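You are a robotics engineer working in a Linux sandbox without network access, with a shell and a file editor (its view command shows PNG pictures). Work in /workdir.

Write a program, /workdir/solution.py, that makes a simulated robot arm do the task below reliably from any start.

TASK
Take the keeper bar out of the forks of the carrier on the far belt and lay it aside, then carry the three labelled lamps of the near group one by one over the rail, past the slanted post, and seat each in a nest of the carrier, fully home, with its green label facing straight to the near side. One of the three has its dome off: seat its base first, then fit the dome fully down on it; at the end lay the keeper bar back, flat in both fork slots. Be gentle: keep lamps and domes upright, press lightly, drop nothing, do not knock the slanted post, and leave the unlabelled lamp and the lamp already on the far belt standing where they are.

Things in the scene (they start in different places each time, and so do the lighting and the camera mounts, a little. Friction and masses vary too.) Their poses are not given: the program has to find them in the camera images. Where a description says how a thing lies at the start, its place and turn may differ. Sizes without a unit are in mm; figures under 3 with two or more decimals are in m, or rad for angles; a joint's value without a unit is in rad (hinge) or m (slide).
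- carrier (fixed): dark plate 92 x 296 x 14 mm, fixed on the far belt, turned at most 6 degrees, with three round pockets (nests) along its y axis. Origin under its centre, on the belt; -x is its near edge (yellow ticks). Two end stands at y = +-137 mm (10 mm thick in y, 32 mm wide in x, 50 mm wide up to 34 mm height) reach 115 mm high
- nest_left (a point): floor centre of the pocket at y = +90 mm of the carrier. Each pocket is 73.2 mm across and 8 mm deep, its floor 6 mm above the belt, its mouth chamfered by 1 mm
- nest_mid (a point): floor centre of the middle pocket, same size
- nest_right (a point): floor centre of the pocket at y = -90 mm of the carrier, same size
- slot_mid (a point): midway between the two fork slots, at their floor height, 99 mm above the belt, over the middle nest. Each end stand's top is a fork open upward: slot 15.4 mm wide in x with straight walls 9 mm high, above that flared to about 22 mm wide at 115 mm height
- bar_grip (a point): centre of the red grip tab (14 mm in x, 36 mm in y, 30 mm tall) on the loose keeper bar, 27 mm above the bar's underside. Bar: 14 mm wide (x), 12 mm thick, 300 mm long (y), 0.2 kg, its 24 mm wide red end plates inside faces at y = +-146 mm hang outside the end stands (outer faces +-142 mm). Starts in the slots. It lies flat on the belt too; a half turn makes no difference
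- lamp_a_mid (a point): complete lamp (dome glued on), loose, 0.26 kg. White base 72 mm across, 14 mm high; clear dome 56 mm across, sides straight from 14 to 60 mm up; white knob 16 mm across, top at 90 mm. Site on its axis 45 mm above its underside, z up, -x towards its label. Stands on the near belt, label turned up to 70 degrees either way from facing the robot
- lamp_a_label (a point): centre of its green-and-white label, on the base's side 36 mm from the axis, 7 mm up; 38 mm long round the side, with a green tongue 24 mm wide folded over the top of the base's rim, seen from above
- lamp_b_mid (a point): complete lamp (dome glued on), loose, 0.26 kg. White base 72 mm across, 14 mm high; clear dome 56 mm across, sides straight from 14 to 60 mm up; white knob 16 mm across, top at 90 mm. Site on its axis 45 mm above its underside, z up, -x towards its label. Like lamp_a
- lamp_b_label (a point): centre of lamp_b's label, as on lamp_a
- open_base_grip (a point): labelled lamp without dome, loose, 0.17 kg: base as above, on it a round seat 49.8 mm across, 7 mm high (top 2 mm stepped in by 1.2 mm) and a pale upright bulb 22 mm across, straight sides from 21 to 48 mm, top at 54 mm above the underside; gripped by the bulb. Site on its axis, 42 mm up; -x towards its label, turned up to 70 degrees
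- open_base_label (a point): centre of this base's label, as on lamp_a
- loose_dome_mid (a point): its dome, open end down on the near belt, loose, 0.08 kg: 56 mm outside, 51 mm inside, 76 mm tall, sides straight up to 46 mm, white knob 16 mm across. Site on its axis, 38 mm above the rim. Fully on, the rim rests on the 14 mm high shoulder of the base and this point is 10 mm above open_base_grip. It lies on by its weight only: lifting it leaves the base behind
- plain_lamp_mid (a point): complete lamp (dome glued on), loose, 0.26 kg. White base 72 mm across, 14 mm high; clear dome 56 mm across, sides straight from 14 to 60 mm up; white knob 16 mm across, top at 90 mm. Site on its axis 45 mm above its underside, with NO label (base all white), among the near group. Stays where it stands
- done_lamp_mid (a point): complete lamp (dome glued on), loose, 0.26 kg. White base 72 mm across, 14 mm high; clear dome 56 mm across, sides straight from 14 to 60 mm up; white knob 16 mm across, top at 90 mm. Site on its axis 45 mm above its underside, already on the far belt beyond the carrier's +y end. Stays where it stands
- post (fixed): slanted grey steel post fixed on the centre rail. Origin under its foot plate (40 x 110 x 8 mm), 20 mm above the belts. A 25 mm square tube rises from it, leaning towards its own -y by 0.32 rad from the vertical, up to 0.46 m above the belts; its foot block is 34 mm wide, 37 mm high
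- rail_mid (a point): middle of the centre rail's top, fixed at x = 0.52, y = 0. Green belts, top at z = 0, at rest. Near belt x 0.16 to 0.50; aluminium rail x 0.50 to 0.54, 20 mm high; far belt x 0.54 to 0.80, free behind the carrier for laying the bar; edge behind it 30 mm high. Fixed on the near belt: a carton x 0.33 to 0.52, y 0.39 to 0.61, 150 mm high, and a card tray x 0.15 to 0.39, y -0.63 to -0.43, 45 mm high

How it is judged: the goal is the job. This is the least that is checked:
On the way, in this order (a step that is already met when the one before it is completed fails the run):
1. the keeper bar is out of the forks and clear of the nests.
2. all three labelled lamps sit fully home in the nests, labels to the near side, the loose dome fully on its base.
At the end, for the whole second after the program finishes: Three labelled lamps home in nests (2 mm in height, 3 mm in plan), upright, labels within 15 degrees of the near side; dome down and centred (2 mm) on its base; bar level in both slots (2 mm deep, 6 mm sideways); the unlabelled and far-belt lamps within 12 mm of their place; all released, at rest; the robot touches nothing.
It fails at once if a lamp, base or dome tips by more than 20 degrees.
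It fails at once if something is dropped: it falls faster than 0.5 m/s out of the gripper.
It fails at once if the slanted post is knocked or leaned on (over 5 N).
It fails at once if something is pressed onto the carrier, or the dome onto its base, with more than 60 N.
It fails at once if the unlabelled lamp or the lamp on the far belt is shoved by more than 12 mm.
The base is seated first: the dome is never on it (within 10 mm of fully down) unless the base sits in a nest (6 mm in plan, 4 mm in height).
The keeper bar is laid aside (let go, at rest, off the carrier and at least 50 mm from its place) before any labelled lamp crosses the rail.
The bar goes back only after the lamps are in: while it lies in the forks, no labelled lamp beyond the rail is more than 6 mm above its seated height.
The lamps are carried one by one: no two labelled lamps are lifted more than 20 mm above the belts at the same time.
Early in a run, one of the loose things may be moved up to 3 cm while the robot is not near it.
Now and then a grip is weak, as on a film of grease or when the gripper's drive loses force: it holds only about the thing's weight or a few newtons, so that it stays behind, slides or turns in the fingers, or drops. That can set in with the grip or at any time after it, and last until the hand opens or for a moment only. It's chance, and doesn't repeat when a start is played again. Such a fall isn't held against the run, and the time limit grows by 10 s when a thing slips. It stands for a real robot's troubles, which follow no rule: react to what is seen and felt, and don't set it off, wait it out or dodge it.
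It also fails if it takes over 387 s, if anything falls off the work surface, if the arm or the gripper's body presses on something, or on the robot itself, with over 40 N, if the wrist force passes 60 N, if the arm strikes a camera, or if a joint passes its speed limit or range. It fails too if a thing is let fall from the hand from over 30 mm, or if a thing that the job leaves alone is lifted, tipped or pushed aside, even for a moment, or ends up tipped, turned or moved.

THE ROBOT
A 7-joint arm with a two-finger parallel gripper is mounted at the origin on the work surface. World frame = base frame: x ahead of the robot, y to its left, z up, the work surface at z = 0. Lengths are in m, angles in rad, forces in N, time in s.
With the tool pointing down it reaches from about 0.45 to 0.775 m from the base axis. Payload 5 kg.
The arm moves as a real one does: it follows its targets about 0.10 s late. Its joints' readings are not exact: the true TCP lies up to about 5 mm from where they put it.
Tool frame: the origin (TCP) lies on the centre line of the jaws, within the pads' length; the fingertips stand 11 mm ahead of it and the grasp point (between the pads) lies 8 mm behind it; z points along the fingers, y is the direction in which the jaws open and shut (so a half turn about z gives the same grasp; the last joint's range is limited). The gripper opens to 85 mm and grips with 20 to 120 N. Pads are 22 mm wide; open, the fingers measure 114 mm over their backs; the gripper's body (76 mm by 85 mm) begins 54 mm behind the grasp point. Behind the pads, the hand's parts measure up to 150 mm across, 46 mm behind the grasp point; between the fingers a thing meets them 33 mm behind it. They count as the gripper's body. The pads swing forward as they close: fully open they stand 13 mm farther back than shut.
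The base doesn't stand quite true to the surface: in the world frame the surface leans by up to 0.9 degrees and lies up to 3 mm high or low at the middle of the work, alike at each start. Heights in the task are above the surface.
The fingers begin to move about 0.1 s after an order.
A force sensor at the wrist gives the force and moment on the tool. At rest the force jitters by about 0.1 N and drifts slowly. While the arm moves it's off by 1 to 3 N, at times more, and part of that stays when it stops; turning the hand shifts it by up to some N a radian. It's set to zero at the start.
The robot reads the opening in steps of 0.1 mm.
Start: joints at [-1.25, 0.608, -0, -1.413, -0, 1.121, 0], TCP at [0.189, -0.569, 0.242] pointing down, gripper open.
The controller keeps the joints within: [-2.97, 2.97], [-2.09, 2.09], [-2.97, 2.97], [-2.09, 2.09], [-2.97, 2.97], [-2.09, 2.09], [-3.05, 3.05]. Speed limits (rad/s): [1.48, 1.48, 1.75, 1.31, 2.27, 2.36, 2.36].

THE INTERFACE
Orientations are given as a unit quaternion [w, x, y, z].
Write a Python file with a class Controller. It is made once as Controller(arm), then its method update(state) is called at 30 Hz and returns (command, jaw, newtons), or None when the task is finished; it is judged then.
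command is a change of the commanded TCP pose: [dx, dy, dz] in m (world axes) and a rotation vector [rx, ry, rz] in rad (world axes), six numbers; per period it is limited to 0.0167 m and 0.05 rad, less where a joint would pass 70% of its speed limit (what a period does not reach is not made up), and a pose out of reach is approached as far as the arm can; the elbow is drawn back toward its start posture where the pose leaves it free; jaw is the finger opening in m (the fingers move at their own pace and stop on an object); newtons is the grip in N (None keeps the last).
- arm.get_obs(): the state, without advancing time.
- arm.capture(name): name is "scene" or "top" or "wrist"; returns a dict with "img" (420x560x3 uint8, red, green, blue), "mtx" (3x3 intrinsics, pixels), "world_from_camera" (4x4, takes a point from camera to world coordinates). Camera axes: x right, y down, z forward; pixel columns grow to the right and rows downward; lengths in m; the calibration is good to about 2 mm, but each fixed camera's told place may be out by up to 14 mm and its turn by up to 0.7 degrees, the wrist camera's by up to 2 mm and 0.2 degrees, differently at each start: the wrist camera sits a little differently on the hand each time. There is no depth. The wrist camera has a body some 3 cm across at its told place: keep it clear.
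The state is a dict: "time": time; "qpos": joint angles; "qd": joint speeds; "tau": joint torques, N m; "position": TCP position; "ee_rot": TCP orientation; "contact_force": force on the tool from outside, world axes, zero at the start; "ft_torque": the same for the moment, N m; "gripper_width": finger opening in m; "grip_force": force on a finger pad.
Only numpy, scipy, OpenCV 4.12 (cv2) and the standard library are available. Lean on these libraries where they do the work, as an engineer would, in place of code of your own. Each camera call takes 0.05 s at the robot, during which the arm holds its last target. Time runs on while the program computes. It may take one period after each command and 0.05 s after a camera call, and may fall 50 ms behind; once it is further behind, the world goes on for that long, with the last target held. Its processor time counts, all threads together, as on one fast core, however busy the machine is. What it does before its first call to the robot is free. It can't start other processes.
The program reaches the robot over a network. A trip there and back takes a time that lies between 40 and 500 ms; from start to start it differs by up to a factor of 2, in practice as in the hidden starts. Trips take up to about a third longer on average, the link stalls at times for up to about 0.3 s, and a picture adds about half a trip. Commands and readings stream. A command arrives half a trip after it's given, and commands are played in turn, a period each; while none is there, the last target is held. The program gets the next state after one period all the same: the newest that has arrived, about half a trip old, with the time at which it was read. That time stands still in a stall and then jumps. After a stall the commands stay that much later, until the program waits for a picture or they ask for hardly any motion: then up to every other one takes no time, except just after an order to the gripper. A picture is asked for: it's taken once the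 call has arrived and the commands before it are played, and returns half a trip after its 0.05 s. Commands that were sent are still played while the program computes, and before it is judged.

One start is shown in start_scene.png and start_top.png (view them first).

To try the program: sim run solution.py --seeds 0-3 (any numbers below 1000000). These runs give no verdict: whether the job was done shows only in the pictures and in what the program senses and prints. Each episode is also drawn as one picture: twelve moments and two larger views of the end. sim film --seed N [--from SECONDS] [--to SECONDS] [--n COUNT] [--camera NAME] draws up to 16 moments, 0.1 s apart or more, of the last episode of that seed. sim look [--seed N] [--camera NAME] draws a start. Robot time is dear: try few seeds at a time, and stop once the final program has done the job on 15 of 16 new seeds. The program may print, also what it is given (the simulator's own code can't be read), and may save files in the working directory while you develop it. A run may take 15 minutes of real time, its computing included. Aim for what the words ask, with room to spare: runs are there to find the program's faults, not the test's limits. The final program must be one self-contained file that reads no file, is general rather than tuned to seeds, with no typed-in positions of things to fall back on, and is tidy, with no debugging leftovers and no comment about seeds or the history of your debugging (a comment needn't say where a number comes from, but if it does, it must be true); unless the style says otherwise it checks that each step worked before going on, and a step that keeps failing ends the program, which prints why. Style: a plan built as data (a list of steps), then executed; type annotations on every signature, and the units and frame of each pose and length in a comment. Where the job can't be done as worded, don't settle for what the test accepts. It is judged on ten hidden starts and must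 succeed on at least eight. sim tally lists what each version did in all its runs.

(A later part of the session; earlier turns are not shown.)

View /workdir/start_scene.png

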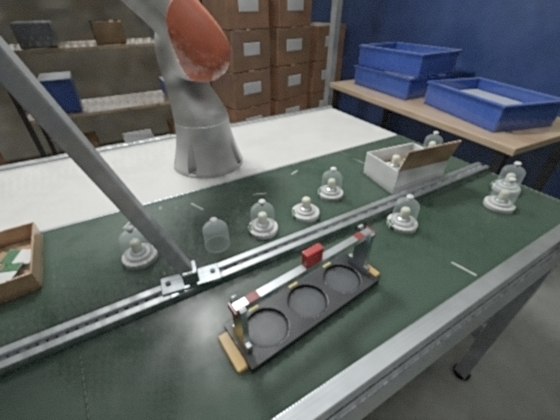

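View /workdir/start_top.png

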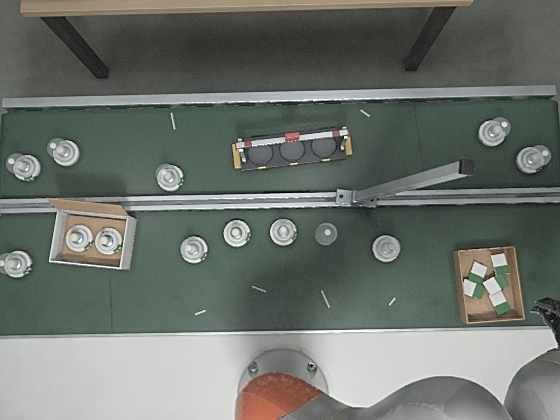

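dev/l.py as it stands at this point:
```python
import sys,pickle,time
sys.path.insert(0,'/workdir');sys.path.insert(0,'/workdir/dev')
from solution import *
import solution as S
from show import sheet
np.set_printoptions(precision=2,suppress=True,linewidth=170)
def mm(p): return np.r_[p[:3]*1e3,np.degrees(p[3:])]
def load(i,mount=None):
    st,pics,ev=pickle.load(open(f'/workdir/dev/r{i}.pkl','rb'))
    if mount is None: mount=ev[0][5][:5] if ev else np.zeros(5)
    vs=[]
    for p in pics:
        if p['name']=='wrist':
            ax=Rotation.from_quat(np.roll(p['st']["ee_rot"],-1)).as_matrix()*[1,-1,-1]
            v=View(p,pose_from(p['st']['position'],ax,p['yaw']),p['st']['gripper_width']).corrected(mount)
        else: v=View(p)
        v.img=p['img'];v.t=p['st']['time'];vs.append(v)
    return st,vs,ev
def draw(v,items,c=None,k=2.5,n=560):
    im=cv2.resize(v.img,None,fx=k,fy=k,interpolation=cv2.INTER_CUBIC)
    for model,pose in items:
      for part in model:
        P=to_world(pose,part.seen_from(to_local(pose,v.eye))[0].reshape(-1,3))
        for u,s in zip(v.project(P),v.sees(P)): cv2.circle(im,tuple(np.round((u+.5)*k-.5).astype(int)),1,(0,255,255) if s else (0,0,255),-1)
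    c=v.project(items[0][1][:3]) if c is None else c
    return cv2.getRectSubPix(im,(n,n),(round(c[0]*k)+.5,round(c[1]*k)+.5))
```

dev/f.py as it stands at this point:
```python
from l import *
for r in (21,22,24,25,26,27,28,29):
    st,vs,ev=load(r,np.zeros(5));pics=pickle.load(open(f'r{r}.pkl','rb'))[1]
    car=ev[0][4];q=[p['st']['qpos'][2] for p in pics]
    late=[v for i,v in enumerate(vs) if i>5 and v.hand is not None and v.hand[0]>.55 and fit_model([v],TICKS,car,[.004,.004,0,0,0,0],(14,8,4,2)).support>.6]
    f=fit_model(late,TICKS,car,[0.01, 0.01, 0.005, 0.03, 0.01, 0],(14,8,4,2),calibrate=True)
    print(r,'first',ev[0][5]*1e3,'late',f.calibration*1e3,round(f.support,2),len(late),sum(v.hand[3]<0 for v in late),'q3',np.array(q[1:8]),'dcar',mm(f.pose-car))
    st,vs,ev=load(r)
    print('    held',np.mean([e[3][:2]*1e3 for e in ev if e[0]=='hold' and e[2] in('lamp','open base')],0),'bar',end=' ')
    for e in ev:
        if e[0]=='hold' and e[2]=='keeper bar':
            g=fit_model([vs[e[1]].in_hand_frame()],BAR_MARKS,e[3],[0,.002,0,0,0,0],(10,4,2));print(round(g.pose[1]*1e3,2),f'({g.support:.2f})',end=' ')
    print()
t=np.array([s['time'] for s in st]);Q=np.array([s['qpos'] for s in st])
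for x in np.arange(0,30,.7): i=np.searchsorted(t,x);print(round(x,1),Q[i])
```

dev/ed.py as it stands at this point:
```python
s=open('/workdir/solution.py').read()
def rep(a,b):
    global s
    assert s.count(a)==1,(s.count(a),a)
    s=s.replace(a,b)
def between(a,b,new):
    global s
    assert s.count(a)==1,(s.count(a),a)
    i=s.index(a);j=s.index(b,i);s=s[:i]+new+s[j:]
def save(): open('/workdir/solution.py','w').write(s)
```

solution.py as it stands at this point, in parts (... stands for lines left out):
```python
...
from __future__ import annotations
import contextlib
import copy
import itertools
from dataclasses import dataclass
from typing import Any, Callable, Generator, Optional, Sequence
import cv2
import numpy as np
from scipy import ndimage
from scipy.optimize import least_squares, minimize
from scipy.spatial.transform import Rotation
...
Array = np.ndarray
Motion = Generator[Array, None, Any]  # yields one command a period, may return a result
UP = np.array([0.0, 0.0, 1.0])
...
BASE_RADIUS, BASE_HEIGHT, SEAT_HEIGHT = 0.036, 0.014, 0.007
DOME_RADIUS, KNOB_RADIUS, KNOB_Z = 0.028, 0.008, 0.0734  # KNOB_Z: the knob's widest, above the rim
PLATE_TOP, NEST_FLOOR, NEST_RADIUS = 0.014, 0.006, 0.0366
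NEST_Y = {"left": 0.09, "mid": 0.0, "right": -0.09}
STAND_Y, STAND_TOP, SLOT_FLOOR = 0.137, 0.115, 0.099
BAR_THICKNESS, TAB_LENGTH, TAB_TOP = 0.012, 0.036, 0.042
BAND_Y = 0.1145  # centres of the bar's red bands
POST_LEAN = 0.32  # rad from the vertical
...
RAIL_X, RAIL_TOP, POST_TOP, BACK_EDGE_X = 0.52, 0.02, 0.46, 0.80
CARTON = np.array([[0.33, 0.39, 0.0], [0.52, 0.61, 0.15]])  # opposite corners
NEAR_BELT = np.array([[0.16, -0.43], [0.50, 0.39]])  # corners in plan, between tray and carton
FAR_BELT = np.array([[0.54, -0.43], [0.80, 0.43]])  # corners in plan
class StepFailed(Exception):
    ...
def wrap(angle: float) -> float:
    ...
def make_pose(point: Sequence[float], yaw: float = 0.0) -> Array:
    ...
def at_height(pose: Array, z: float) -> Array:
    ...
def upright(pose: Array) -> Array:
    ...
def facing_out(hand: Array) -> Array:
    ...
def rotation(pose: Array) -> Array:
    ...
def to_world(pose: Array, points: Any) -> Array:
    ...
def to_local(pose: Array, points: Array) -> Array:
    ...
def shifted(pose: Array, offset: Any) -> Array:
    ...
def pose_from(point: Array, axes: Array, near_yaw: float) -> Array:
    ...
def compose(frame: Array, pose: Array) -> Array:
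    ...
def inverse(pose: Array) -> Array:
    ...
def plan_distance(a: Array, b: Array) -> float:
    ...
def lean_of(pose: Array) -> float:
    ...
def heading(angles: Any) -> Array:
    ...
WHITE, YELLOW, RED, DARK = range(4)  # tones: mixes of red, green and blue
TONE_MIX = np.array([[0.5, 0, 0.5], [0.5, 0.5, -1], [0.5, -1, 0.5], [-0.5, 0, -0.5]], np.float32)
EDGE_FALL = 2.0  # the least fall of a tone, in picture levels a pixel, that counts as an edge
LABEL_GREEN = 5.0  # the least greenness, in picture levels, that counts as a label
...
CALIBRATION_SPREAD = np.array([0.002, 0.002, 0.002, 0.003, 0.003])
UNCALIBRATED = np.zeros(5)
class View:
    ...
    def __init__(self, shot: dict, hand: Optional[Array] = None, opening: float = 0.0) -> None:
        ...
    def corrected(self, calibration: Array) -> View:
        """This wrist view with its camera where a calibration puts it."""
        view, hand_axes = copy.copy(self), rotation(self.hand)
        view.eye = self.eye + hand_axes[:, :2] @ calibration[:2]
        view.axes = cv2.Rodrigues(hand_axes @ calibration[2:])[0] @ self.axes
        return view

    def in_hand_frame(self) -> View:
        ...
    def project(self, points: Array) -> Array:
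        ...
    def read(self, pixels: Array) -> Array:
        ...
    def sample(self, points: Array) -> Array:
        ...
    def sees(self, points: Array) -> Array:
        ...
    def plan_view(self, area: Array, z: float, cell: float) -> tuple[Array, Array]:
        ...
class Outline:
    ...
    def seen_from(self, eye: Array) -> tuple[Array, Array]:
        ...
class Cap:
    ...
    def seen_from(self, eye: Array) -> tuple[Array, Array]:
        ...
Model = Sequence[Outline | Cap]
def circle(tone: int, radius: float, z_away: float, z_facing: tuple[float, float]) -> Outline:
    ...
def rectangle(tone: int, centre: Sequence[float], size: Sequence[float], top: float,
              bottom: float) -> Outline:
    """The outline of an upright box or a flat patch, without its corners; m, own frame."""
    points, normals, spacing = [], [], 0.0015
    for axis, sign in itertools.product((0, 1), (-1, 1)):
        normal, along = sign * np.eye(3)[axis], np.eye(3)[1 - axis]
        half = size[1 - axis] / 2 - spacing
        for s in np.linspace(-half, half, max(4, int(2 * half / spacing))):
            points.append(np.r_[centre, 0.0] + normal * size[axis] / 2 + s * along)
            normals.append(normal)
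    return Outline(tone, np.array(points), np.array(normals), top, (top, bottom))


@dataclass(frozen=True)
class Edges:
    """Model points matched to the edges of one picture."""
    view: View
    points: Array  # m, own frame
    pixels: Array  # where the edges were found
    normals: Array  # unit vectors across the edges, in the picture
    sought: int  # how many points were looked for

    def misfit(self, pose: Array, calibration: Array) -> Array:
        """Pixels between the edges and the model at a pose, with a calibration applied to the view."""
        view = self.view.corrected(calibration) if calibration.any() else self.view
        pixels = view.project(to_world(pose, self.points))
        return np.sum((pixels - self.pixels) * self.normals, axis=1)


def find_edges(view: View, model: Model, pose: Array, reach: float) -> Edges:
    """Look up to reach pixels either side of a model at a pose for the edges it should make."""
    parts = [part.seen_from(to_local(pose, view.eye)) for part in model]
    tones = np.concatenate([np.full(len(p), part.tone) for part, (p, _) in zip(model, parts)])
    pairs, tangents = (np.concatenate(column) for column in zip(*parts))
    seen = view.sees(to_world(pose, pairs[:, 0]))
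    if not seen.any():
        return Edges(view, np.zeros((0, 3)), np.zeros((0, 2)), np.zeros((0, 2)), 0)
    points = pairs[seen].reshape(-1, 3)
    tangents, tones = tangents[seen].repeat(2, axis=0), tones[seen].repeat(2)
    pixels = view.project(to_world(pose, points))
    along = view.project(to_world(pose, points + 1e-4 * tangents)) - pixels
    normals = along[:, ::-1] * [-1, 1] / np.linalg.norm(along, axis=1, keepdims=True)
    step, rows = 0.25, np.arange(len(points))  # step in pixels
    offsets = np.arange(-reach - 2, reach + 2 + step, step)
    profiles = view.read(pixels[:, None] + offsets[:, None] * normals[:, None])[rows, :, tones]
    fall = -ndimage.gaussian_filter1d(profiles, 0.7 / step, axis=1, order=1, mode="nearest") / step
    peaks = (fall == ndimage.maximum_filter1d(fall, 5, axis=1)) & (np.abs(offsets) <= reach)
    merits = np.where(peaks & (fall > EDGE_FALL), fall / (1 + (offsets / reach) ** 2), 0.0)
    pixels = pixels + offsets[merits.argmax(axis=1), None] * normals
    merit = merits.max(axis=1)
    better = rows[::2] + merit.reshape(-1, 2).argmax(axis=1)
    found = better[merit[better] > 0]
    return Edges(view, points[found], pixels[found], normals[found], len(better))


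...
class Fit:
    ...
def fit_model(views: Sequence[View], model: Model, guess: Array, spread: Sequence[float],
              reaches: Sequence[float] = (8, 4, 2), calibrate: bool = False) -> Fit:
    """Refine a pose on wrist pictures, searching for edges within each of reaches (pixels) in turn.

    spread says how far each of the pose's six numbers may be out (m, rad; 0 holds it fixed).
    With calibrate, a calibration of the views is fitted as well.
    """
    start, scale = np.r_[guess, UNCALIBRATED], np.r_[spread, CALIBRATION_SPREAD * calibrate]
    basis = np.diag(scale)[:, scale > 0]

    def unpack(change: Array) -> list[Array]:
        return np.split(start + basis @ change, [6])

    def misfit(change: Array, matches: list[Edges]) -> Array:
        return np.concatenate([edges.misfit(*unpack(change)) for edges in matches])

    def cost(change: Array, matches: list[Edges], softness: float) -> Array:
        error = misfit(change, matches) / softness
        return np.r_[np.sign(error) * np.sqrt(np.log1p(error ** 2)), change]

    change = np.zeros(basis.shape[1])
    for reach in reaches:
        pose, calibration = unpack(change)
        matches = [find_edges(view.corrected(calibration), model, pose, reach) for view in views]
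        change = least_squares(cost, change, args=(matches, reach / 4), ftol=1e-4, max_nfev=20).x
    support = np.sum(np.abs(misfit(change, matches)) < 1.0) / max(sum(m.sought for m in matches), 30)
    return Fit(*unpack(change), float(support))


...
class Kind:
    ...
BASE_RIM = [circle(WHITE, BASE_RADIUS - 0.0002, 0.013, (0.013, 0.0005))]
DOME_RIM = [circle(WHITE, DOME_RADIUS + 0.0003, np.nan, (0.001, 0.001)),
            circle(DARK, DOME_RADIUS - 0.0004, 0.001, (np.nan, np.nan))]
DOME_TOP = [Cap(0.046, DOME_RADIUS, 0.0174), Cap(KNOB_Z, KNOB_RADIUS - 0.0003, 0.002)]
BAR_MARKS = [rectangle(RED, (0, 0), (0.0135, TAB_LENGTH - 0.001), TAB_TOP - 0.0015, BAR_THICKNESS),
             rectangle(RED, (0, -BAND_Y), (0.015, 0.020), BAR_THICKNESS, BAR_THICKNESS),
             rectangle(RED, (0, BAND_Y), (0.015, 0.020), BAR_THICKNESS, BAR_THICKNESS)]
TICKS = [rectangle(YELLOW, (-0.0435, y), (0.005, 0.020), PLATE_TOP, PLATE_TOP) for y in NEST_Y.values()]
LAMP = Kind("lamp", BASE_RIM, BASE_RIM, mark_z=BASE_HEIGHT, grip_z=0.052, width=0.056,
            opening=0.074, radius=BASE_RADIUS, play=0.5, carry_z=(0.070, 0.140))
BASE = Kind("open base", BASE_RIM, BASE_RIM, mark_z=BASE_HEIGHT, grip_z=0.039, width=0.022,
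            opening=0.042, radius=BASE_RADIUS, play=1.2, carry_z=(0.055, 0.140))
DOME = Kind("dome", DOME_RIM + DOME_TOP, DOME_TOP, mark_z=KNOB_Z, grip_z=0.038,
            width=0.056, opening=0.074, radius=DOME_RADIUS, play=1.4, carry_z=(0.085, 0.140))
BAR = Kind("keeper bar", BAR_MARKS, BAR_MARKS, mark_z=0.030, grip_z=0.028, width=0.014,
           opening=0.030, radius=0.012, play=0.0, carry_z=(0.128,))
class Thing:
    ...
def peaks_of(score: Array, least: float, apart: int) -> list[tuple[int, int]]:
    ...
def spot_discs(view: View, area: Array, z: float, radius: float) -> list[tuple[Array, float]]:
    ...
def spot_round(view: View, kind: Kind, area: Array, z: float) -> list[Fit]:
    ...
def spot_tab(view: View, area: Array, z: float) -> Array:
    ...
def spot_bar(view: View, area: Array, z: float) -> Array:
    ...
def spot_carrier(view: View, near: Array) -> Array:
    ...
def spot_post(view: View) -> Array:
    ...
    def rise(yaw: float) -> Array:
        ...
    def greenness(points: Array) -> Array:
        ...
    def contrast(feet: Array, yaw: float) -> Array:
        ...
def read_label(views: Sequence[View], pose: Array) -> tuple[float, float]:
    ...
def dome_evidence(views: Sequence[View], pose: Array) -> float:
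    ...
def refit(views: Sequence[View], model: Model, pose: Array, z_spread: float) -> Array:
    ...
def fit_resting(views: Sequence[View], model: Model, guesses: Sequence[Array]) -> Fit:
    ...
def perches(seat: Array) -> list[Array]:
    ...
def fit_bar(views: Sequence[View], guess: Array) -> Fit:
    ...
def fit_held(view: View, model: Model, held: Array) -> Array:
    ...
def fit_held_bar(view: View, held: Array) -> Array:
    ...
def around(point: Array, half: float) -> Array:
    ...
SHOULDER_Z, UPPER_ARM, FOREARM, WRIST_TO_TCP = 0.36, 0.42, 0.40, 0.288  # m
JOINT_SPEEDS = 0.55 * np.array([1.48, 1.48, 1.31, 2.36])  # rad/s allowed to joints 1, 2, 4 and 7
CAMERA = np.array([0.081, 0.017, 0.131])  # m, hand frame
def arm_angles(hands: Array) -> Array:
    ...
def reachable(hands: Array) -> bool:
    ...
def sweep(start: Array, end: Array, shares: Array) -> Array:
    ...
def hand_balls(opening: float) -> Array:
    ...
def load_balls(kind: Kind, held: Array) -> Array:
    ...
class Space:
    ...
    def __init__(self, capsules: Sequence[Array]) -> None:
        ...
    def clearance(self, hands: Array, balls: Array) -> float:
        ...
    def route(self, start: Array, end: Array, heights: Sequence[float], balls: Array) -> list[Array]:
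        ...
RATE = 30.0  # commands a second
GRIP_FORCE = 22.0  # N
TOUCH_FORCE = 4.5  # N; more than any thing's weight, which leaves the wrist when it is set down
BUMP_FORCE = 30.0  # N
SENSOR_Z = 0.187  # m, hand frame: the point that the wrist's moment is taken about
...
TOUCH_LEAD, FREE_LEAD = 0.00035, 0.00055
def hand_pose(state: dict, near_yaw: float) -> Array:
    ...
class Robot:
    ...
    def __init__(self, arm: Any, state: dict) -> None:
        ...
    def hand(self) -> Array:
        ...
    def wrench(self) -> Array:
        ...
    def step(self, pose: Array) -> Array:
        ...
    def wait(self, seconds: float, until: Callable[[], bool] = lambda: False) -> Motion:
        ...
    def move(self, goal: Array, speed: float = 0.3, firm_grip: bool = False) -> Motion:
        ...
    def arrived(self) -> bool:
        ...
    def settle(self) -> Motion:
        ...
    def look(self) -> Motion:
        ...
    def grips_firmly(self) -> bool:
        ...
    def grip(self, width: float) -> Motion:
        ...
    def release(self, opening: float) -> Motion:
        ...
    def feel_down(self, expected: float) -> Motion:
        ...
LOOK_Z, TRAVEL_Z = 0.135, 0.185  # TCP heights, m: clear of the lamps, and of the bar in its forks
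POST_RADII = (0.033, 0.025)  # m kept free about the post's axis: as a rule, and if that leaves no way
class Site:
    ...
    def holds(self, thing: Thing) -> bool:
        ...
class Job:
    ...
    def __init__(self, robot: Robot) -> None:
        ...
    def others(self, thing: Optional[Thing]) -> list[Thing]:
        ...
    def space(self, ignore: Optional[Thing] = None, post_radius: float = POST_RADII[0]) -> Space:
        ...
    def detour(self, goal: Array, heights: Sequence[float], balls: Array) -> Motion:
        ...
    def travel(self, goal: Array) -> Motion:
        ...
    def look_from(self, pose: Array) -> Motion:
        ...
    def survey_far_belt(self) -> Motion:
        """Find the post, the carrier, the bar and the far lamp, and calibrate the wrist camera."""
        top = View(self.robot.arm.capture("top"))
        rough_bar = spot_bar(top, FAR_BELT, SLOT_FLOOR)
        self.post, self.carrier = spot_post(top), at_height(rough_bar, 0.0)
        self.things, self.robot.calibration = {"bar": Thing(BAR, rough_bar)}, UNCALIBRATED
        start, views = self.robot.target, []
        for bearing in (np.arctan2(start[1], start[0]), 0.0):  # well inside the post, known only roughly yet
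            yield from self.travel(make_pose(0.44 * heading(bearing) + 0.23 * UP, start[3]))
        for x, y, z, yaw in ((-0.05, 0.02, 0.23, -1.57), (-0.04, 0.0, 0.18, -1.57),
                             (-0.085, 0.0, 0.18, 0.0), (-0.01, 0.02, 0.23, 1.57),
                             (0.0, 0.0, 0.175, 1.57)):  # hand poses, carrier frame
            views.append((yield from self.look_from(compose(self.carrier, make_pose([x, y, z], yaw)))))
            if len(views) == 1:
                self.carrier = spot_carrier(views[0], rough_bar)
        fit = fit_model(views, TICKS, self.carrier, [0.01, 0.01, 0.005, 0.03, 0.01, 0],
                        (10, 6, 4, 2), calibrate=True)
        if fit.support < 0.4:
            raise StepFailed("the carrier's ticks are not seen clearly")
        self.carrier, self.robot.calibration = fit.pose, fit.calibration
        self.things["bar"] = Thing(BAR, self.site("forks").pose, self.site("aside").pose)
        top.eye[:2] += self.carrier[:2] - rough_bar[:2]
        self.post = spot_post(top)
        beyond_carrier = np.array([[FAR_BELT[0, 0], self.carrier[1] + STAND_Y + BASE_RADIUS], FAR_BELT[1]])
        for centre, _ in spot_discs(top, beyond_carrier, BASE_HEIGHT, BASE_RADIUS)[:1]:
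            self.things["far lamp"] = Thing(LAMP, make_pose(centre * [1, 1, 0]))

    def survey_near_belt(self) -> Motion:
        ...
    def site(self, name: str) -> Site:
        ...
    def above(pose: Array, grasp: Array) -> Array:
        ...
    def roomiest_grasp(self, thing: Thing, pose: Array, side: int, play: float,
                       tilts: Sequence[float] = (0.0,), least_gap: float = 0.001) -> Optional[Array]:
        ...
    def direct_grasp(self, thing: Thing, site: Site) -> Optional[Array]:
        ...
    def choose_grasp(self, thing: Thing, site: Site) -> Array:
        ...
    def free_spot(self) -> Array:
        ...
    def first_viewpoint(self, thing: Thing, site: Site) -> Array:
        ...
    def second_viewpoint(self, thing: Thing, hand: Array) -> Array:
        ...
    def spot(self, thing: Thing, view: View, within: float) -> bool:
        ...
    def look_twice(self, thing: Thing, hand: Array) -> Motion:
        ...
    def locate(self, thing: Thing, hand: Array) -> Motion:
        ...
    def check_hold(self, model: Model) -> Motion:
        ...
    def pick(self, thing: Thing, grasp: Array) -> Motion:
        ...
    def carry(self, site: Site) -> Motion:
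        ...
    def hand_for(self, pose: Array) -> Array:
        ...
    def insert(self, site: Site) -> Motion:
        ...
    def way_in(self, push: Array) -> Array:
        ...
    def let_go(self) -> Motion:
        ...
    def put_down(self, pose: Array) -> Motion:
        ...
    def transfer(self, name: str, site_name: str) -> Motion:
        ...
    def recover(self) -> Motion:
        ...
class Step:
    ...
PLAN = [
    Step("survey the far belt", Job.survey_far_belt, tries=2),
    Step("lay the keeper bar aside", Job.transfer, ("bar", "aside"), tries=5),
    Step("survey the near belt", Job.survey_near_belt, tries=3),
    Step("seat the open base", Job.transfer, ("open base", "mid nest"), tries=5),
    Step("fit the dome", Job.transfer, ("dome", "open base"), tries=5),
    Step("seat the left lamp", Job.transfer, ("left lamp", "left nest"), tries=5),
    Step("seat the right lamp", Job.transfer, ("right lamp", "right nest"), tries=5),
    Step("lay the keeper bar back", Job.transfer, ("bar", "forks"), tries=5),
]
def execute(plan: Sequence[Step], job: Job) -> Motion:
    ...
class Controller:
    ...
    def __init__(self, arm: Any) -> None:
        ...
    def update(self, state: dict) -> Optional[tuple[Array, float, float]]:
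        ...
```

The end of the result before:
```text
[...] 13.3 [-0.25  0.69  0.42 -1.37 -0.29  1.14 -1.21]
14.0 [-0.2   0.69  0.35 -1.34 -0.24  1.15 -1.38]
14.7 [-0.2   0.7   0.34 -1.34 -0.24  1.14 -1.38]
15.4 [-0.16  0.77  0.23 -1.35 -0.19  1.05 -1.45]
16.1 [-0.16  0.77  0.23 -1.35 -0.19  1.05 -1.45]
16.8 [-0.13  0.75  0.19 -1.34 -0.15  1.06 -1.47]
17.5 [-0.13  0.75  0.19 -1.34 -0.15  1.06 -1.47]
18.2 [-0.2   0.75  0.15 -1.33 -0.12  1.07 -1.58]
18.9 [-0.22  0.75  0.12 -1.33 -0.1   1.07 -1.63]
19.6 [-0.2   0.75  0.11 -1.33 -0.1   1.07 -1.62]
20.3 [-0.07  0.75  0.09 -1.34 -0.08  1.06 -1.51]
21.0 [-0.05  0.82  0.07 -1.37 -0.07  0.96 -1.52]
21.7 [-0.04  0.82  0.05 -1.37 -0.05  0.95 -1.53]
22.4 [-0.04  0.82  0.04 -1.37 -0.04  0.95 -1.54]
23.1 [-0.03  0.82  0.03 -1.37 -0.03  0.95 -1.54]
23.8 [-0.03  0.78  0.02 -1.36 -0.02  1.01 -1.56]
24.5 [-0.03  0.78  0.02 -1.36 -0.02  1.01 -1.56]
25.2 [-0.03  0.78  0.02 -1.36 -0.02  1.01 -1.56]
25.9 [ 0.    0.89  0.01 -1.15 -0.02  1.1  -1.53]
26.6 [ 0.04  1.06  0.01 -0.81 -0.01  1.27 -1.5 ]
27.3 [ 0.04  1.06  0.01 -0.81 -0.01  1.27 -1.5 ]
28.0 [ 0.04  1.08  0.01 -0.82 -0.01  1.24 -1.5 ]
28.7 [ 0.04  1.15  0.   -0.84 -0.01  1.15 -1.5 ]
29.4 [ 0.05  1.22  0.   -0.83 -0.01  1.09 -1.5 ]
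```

```bash
cd /workdir/dev; cat > f.py <<'E'
from l import *
for r in (27,28):
    st,vs,ev=load(r,np.zeros(5));pics=pickle.load(open(f'r{r}.pkl','rb'))[1]
    car=ev[0][4]
    for i,v in enumerate(vs):
        if v.hand is not None and v.hand[0]>.5:
            f=fit_model([v],TICKS,car,[.004,.004,0,0,0,0],(14,8,4,2))
            if f.support>.4: print(r,i,mm(v.hand)[:4],mm(f.pose-car)[:2],round(f.support,2),pics[i]['st']['qpos'],to_local(v.hand,v.eye)*1e3)
E
OMP_NUM_THREADS=1 python3 f.py
```

```text
27 1 [541.95  32.23 230.05 -94.95] [-2.56  5.23] 1.0 [-0.02  0.5   0.11 -1.62 -0.06  1.02  1.76] [ 80.79  16.73 131.4 ]
27 2 [562.14  17.18 180.01 -94.53] [-2.4   4.82] 1.0 [-0.02  0.61  0.07 -1.6  -0.05  0.94  1.72] [ 80.83  16.72 131.45]
27 3 [517.28  20.74 180.02  -4.59] [-3.84  1.43] 1.0 [-0.17  0.54  0.28 -1.74 -0.18  0.89  0.27] [ 80.8   16.75 131.44]
27 4 [593.64  34.76 230.01  85.38] [-0.07  0.19] 1.0 [-0.18  0.63  0.36 -1.44 -0.23  1.1  -1.27] [ 80.75  16.73 131.44]
27 5 [602.01  14.03 175.03  85.38] [-0.19 -0.  ] 0.96 [-0.14  0.7   0.24 -1.46 -0.19  1.   -1.34] [ 80.74  16.73 131.42]
27 6 [602.99  10.59 185.04  84.92] [-0.27 -0.14] 1.0 [-0.11  0.69  0.2  -1.45 -0.15  1.02 -1.36] [ 80.79  16.73 131.42]
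27 7 [594.84 -72.14 185.01  84.93] [ 0.04 -0.16] 1.0 [-0.2   0.68  0.13 -1.47 -0.1   1.01 -1.54] [ 80.76  16.74 131.44]
27 8 [604.57   9.61 155.92  85.  ] [-0.33 -0.48] 1.0 [ 0.    0.72  0.02 -1.46 -0.02  0.96 -1.46] [ 80.79  16.73 131.44]
27 9 [722.79  42.44 155.89  84.92] [ 0.66 -0.56] 1.0 [ 0.05  0.99  0.01 -0.95 -0.01  1.2  -1.42] [ 80.81  16.78 131.4 ]
27 11 [722.87  42.62 135.04  84.92] [ 0.66 -0.66] 1.0 [ 0.06  1.01 -0.   -0.96 -0.    1.16 -1.42] [ 80.8   16.73 131.41]
27 12 [714.71 -40.26 135.01  84.92] [ 0.57 -0.99] 0.94 [-0.06  0.99 -0.   -1.01 -0.    1.14 -1.54] [ 80.79  16.74 131.45]
27 23 [603.18   6.94  94.06  84.92] [-0.54 -1.04] 0.9 [ 0.08  0.81 -0.1  -1.49  0.09  0.84 -1.54] [ 80.83  16.75 131.44]
27 24 [603.08   7.2   55.53  84.92] [-0.86 -1.12] 0.67 [ 0.06  0.88 -0.07 -1.49  0.07  0.78 -1.52] [ 80.8   16.74 131.44]
27 25 [602.63   7.14 139.53  84.92] [-0.38 -0.61] 1.0 [ 0.01  0.74 -0.   -1.48 -0.    0.92 -1.47] [ 80.8   16.73 131.45]
27 26 [593.5  -73.28 139.55  84.92] [-0.27 -0.73] 1.0 [-0.12  0.73 -0.   -1.49  0.    0.91 -1.61] [ 80.83  16.74 131.44]
27 30 [603.01   7.38 123.44  84.92] [-0.45 -0.85] 1.0 [ 0.05  0.77 -0.05 -1.48  0.04  0.89 -1.5 ] [ 80.81  16.76 131.41]
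27 31 [602.99   7.4   67.91  84.92] [-0.49 -0.98] 0.77 [ 0.03  0.85 -0.03 -1.49  0.03  0.8  -1.49] [ 80.79  16.74 131.45]
27 32 [687.31   0.07 153.3   84.92] [ 0.21 -0.66] 0.98 [ 0.    0.9  -0.   -1.13 -0.    1.11 -1.48] [ 80.81  16.79 131.39]
27 33 [537.87  13.34 153.27  84.92] [-0.51 -0.39] 1.0 [ 0.03  0.6  -0.   -1.69 -0.    0.85 -1.46] [ 80.82  16.71 131.47]
27 37 [613.67  97.22 122.12 -95.08] [-2.06  3.94] 0.67 [ 0.24  0.81 -0.13 -1.41  0.12  0.93  1.74] [ 80.81  16.74 131.43]
27 38 [613.73  97.33  68.29 -95.08] [-2.16  3.86] 0.63 [ 0.21  0.89 -0.08 -1.42  0.08  0.84  1.76] [ 80.81  16.74 131.44]
27 39 [611.17 101.56 138.02 -95.08] [-2.14  4.34] 1.0 [ 0.17  0.78 -0.   -1.42 -0.    0.95  1.83] [ 80.81  16.75 131.46]
27 40 [579.77 185.28 138.05 -95.08] [-2.48  4.47] 1.0 [ 0.31  0.76  0.   -1.46 -0.    0.93  1.97] [ 80.81  16.73 131.41]
27 44 [592.63 -77.11 121.95  84.92] [-0.45 -0.59] 0.85 [-0.12  0.76 -0.01 -1.5   0.01  0.88 -1.62] [ 80.79  16.74 131.44]
27 45 [592.7  -77.2   68.06  84.92] [-0.77 -0.94] 1.0 [-0.12  0.85 -0.01 -1.51  0.    0.79 -1.61] [ 80.8   16.76 131.42]
27 46 [594.86 -82.34 139.6   84.92] [-0.31 -0.65] 1.0 [-0.14  0.74 -0.   -1.49 -0.    0.92 -1.62] [ 80.81  16.73 131.43]
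27 47 [ 585.8  -163.21  139.59   84.92] [-0.25 -0.74] 0.9 [-0.27  0.75 -0.   -1.46  0.    0.93 -1.75] [ 80.79  16.74 131.44]
27 48 [724.47  43.33 135.02  84.87] [ 0.73 -0.36] 0.87 [ 0.06  1.02  0.   -0.95 -0.01  1.17 -1.42] [ 80.82  16.76 131.47]
27 49 [714.25 -40.73 135.03  84.87] [ 0.47 -1.06] 0.9 [-0.05  0.99 -0.   -1.01 -0.01  1.14 -1.53] [ 80.79  16.74 131.43]
27 50 [724.32  42.39 155.88  84.87] [ 0.65 -0.61] 0.85 [ 0.06  1.    0.   -0.94 -0.    1.2  -1.42] [ 80.81  16.74 131.45]
27 51 [603.94   7.31 155.92  84.92] [-0.24 -0.58] 1.0 [ 0.01  0.72 -0.   -1.46 -0.    0.96 -1.47] [ 80.8   16.73 131.44]
27 52 [603.96   7.28 139.24  84.92] [-0.31 -0.71] 1.0 [ 0.01  0.75 -0.   -1.47 -0.    0.92 -1.47] [ 80.82  16.75 131.42]
27 53 [604.04   7.44 185.03  84.92] [-0.18 -0.41] 1.0 [ 0.01  0.68 -0.   -1.45 -0.    1.01 -1.47] [ 80.82  16.73 131.43]
27 54 [595.8  -77.33 185.03  84.92] [ 0.01 -0.58] 1.0 [-0.12  0.68 -0.01 -1.46  0.    1.01 -1.61] [ 80.81  16.73 131.43]
28 1 [611.95  68.34 229.99 -94.95] [3.55 2.07] 0.99 [ 0.07  0.66  0.07 -1.37 -0.05  1.12  1.8 ] [ 80.85  16.73 131.44]
28 2 [620.15  49.22 180.   -94.54] [3.6  1.33] 0.97 [ 0.05  0.73  0.05 -1.38 -0.04  1.03  1.75] [ 80.81  16.73 131.43]
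28 3 [575.28  52.83 179.99  -4.58] [0.83 2.95] 0.93 [-0.09  0.65  0.26 -1.54 -0.19  0.97  0.31] [ 80.81  16.7  131.44]
28 4 [651.65  66.77 230.01  85.37] [-0.15  0.41] 0.99 [-0.08  0.77  0.33 -1.21 -0.24  1.2  -1.24] [ 80.79  16.73 131.41]
28 5 [660.01  46.02 175.    85.38] [-0.    0.29] 0.99 [-0.06  0.83  0.22 -1.23 -0.18  1.1  -1.31] [ 80.8   16.73 131.43]
28 6 [658.36  44.64 185.01  85.32] [0.02 0.06] 0.95 [-0.03  0.81  0.18 -1.23 -0.15  1.11 -1.33] [ 80.77  16.73 131.41]
28 7 [648.76 -40.65 185.    85.32] [ 0.12 -0.06] 1.0 [-0.13  0.78  0.11 -1.27 -0.09  1.09 -1.49] [ 80.76  16.74 131.43]
28 8 [657.42  41.9  156.61  85.33] [ 0.17 -0.22] 0.97 [ 0.05  0.83  0.02 -1.25 -0.02  1.05 -1.42] [ 80.8   16.74 131.43]
28 9 [762.93  78.63 155.82  85.32] [ 1.14 -0.39] 0.97 [ 0.1   1.13  0.01 -0.69 -0.01  1.33 -1.38] [ 80.78  16.73 131.46]
28 11 [763.01  78.93 135.    85.32] [ 1.14 -0.51] 0.97 [ 0.1   1.15 -0.   -0.7  -0.    1.29 -1.38] [ 80.78  16.73 131.44]
28 12 [751.46  -2.22 135.    85.32] [ 0.87 -0.91] 0.89 [-0.    1.09 -0.   -0.81 -0.    1.24 -1.49] [ 80.81  16.74 131.44]
28 23 [658.72  42.09  93.93  85.31] [ 0.29 -0.45] 0.78 [ 0.12  0.92 -0.09 -1.27  0.09  0.95 -1.48] [ 80.82  16.74 131.42]
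28 24 [658.98  42.09  56.8   85.32] [ 0.31 -0.57] 0.72 [ 0.1   0.98 -0.06 -1.27  0.07  0.9  -1.46] [ 80.82  16.74 131.44]
28 25 [658.74  42.77 140.48  85.32] [ 0.18 -0.34] 1.0 [ 0.07  0.86 -0.   -1.26 -0.    1.03 -1.42] [ 80.8   16.72 131.41]
28 26 [647.38 -37.99 140.45  85.32] [ 0.03 -0.32] 1.0 [-0.06  0.83 -0.   -1.3  -0.    1.01 -1.55] [ 80.78  16.72 131.48]
28 30 [658.57  43.9  123.05  85.32] [ 0.17 -0.35] 0.98 [ 0.07  0.88 -0.01 -1.26  0.    1.   -1.42] [ 80.83  16.75 131.44]
28 31 [658.57  43.94  67.94  85.32] [ 0.24 -0.67] 0.72 [ 0.07  0.96 -0.01 -1.27  0.    0.91 -1.42] [ 80.79  16.74 131.43]
28 32 [743.12  37.03 153.32  85.32] [ 0.9  -0.71] 0.92 [ 0.05  1.05 -0.   -0.84 -0.    1.25 -1.44] [ 80.8   16.78 131.4 ]
28 33 [593.63  49.27 153.35  85.32] [-0.4   0.14] 1.0 [ 0.08  0.71 -0.   -1.5  -0.    0.94 -1.4 ] [ 80.81  16.71 131.43]
28 37 [662.69 132.77 121.83 -94.68] [4.13 0.72] 0.53 [ 0.33  0.93 -0.24 -1.2   0.22  1.04  1.72] [ 80.79  16.73 131.41]
28 38 [662.49 132.79  68.54 -94.69] [4.23 0.27] 0.42 [ 0.28  0.99 -0.15 -1.2   0.15  0.95  1.77] [ 80.74  16.73 131.44]
28 39 [666.36 133.65 139.19 -94.68] [4.05 0.85] 0.93 [ 0.2   0.9  -0.   -1.17 -0.    1.07  1.85] [ 80.83  16.74 131.42]
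28 40 [637.53 217.31 139.2  -94.68] [3.87 1.09] 1.0 [ 0.33  0.89 -0.   -1.2  -0.    1.06  1.98] [ 80.79  16.72 131.42]
28 44 [654.94 -46.29 121.89  85.32] [-0.17  0.21] 1.0 [-0.32  0.92  0.43 -1.28 -0.4   1.03 -1.32] [ 80.76  16.73 131.41]
28 45 [654.94 -46.09  70.21  85.32] [-0.14 -0.05] 0.86 [-0.22  0.97  0.27 -1.29 -0.28  0.93 -1.39] [ 80.8   16.75 131.41]
28 46 [650.73 -47.17  63.75  85.32] [-0.09 -0.46] 0.72 [-0.08  0.95  0.01 -1.3  -0.02  0.89 -1.55] [ 80.78  16.74 131.44]
28 47 [651.04 -47.91 139.5   85.32] [-0.01 -0.36] 0.98 [-0.07  0.84 -0.   -1.29 -0.    1.01 -1.56] [ 80.81  16.73 131.45]
28 48 [ 639.81 -128.18  139.51   85.32] [-0.03 -0.63] 1.0 [-0.19  0.84 -0.   -1.29 -0.    1.01 -1.69] [ 80.79  16.73 131.44]
28 49 [761.29  79.44 135.01  85.46] [ 1.06 -0.42] 0.78 [ 0.11  1.14 -0.   -0.71 -0.01  1.29 -1.38] [ 80.83  16.75 131.43]
28 50 [751.89  -2.29 135.01  85.46] [ 0.71 -0.64] 0.88 [-0.    1.09 -0.   -0.8  -0.    1.24 -1.49] [ 80.83  16.74 131.42]
28 51 [761.2   78.68 155.86  85.45] [ 0.99 -0.52] 0.98 [ 0.1   1.12  0.   -0.7  -0.    1.32 -1.39] [ 80.81  16.73 131.44]
28 52 [656.52  42.52 155.89  85.32] [ 0.25 -0.34] 1.0 [ 0.07  0.83 -0.   -1.26 -0.    1.05 -1.42] [ 80.79  16.72 131.45]
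28 53 [656.55  42.51 140.31  85.32] [ 0.22 -0.42] 0.97 [ 0.07  0.85 -0.   -1.26 -0.    1.03 -1.42] [ 80.79  16.73 131.45]
28 54 [657.32  42.86 137.3   85.31] [ 0.   -0.35] 0.98 [ 0.07  0.86 -0.   -1.27 -0.    1.02 -1.42] [ 80.78  16.73 131.44]
28 55 [657.76  42.98 136.47  85.32] [ 0.05 -0.37] 1.0 [ 0.07  0.86 -0.   -1.26 -0.    1.02 -1.42] [ 80.8   16.74 131.46]
28 56 [657.85  43.66 136.45  85.32] [ 0.06 -0.32] 1.0 [ 0.07  0.86 -0.   -1.26 -0.    1.02 -1.42] [ 80.78  16.73 131.45]
28 57 [658.03  44.34 136.4   85.31] [ 0.06 -0.35] 0.98 [ 0.07  0.86 -0.   -1.26 -0.    1.02 -1.42] [ 80.79  16.75 131.42]
28 58 [658.09  45.03 136.34  85.32] [ 0.04 -0.33] 1.0 [ 0.07  0.86 -0.   -1.26 -0.    1.02 -1.42] [ 80.78  16.73 131.44]
28 59 [658.24  45.65 136.27  85.31] [ 0.07 -0.31] 1.0 [ 0.07  0.86 -0.   -1.26 -0.    1.02 -1.42] [ 80.83  16.73 131.43]
28 60 [658.23  46.5  185.    85.32] [ 0.19 -0.13] 1.0 [ 0.07  0.8  -0.   -1.23 -0.    1.11 -1.42] [ 80.8   16.74 131.43]
28 61 [648.96 -36.83 185.    85.32] [ 0.12 -0.19] 1.0 [-0.05  0.78 -0.01 -1.27  0.    1.09 -1.55] [ 80.82  16.73 131.43]
```

```bash
cd /workdir/dev && python3 - <<'E'
from ed import *
rep('''    view: View
    points: Array  # m, own frame
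    pixels''','''    points: Array  # m, own frame
    pixels''')
between("    def misfit(self, pose: Array, calibration","        pixels = view.project(to_world(pose, self.points))",'''    def misfit(self, view: View, pose: Array) -> Array:
        """Pixels between the edges and the model at a world pose, as the picture's view projects it."""
''')
rep("Edges(view, np.zeros((0, 3))","Edges(np.zeros((0, 3))")
rep("Edges(view, points[found]","Edges(points[found]")
rep('''        return np.concatenate([edges.misfit(*unpack(change)) for edges in matches])
''','''        pose, calibration = unpack(change)
        return np.concatenate([edges.misfit(view.corrected(calibration), pose)
                               for view, edges in zip(views, matches)])
''')
rep('''        view, hand_axes = copy.copy(self), rotation(self.hand)
''','''        if not calibration.any():
            return self
        view, hand_axes = copy.copy(self), rotation(self.hand)
''')
rep("(10, 6, 4, 2), calibrate","(14, 8, 4, 2), calibrate")
save()
E
cat > f.py <<'E'
from l import *
for r in (10,11,12,13,14,18,19,21,22,24,25,26,27,28,29):
    st,vs,ev=load(r,np.zeros(5))
    rb=spot_bar(vs[0],FAR_BELT,SLOT_FLOOR);c0=spot_carrier(vs[1],rb)
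    f=fit_model(vs[1:6],TICKS,c0,[0.01, 0.01, 0.005, 0.03, 0.01, 0],(14,8,4,2),calibrate=True);car=f.pose
    vs=[v.corrected(f.calibration) if v.hand is not None else v for v in vs];E={1:[],-1:[]}
    for i,v in enumerate(vs):
        if i>5 and .5<v.hand[0]<.7:
            g=fit_model([v],TICKS,car,[.004,.004,0,0,0,0],(14,8,4,2))
            if g.support>.4:E[np.sign(v.hand[3])].append(mm(g.pose-car)[:2])
    H=[fit_model([vs[e[1]].in_hand_frame()],BASE_RIM,e[3],[.002,.002,.0002,0,0,0]).pose[1]*1e3 for e in ev if e[0]=='hold' and e[2] in('lamp','open base')]
    B=[fit_model([vs[e[1]].in_hand_frame()],BAR_MARKS,e[3],[0,.002,0,0,0,0]).pose[1]*1e3 for e in ev if e[0]=='hold' and e[2]=='keeper bar']
    print(r,f.calibration*1e3,round(f.support,2),'z',mm(car)[[2,4]],'side+',np.mean(E[1],0),'side-',np.mean(E[-1],0) if E[-1] else '','held y',np.round(np.mean(H),2) if H else '','bar',np.array([np.mean(B),np.std(B)]))
E
OMP_NUM_THREADS=1 python3 f.py
```

```text
10 [ 1.78  1.02 -1.5   2.33 -0.71] 0.99 z [ 1.13 -0.22] side+ [-0.03 -0.28] side- [-0.19 -1.14] held y -0.2 bar [0.35 0.04]
11 [ 1.23  0.3  -0.91  1.53 -1.24] 0.99 z [-2.36 -0.34] side+ [-0.11 -0.5 ] side- [ 0.17 -0.82] held y -0.07 bar [0.19 0.06]
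12 [ 2.14 -0.29  0.49  2.26 -0.46] 0.98 z [ 0.   -0.13] side+ [-0.09 -0.37] side-  held y -0.1 bar [-0.02  0.11]
13 [ 1.82  1.03 -0.15  4.42 -1.93] 0.99 z [ 0.47 -0.12] side+ [ 0.   -0.34] side-  held y 0.4 bar [0.89 0.08]
14 [ 2.75 -0.84 -2.13  2.29 -1.56] 0.99 z [-1.17 -0.25] side+ [-0.02 -0.31] side-  held y 0.83 bar [-0.1  0.1]
18 [ 0.76  0.31 -1.28  1.73  1.67] 0.99 z [ 0.58 -0.28] side+ [ 0.07 -0.17] side-  held y  bar [0.01 0.06]
19 [ 2.47  0.72 -1.28  2.65 -1.16] 1.0 z [-0.44 -0.23] side+ [ 0.14 -0.21] side-  held y  bar [0.43 0.05]
21 [ 1.33  1.4   0.14  2.55 -0.71] 0.99 z [ 0.11 -0.42] side+ [ 0.   -0.47] side- [-0.02 -0.89] held y 0.08 bar [0.77 0.2 ]
22 [ 2.8  -0.03  0.4   2.64  0.49] 0.99 z [ 1.11 -0.17] side+ [-0.12 -0.42] side- [-0.05 -1.04] held y -0.08 bar [0.3  0.23]
24 [ 2.71  0.73 -0.58  2.58  0.19] 0.99 z [0.96 0.09] side+ [ 0.03 -0.45] side- [ 0.03 -0.94] held y -0.07 bar [0.45 0.11]
25 [ 0.72  0.37 -1.35  1.57  1.96] 0.98 z [ 0.55 -0.27] side+ [ 0.08 -0.48] side- [ 0.26 -1.13] held y -0.15 bar [0.23 0.23]
26 [ 2.45  0.8  -1.24  2.76 -0.24] 0.99 z [-0.57 -0.04] side+ [ 0.03 -0.47] side- [-0.09 -1.06] held y -0.02 bar [0.33 0.11]
27 [ 2.46  0.29  2.83 -0.17 -2.21] 1.0 z [-0.98 -0.15] side+ [ 0.03 -0.59] side- [-0.05 -0.89] held y 0.02 bar [0.   0.05]
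28 [ 0.99 -1.36 -1.02 -0.4   1.31] 0.98 z [ 0.02 -0.16] side+ [ 0.02 -0.42] side- [ 0.37 -1.11] held y 0.05 bar [0.19 0.19]
29 [ 0.18 -0.09  1.13  1.67  0.76] 0.98 z [ 0.7  -0.26] side+ [ 0.02 -0.38] side- [-0.06 -0.93] held y 0.01 bar [0.35 0.11]
```

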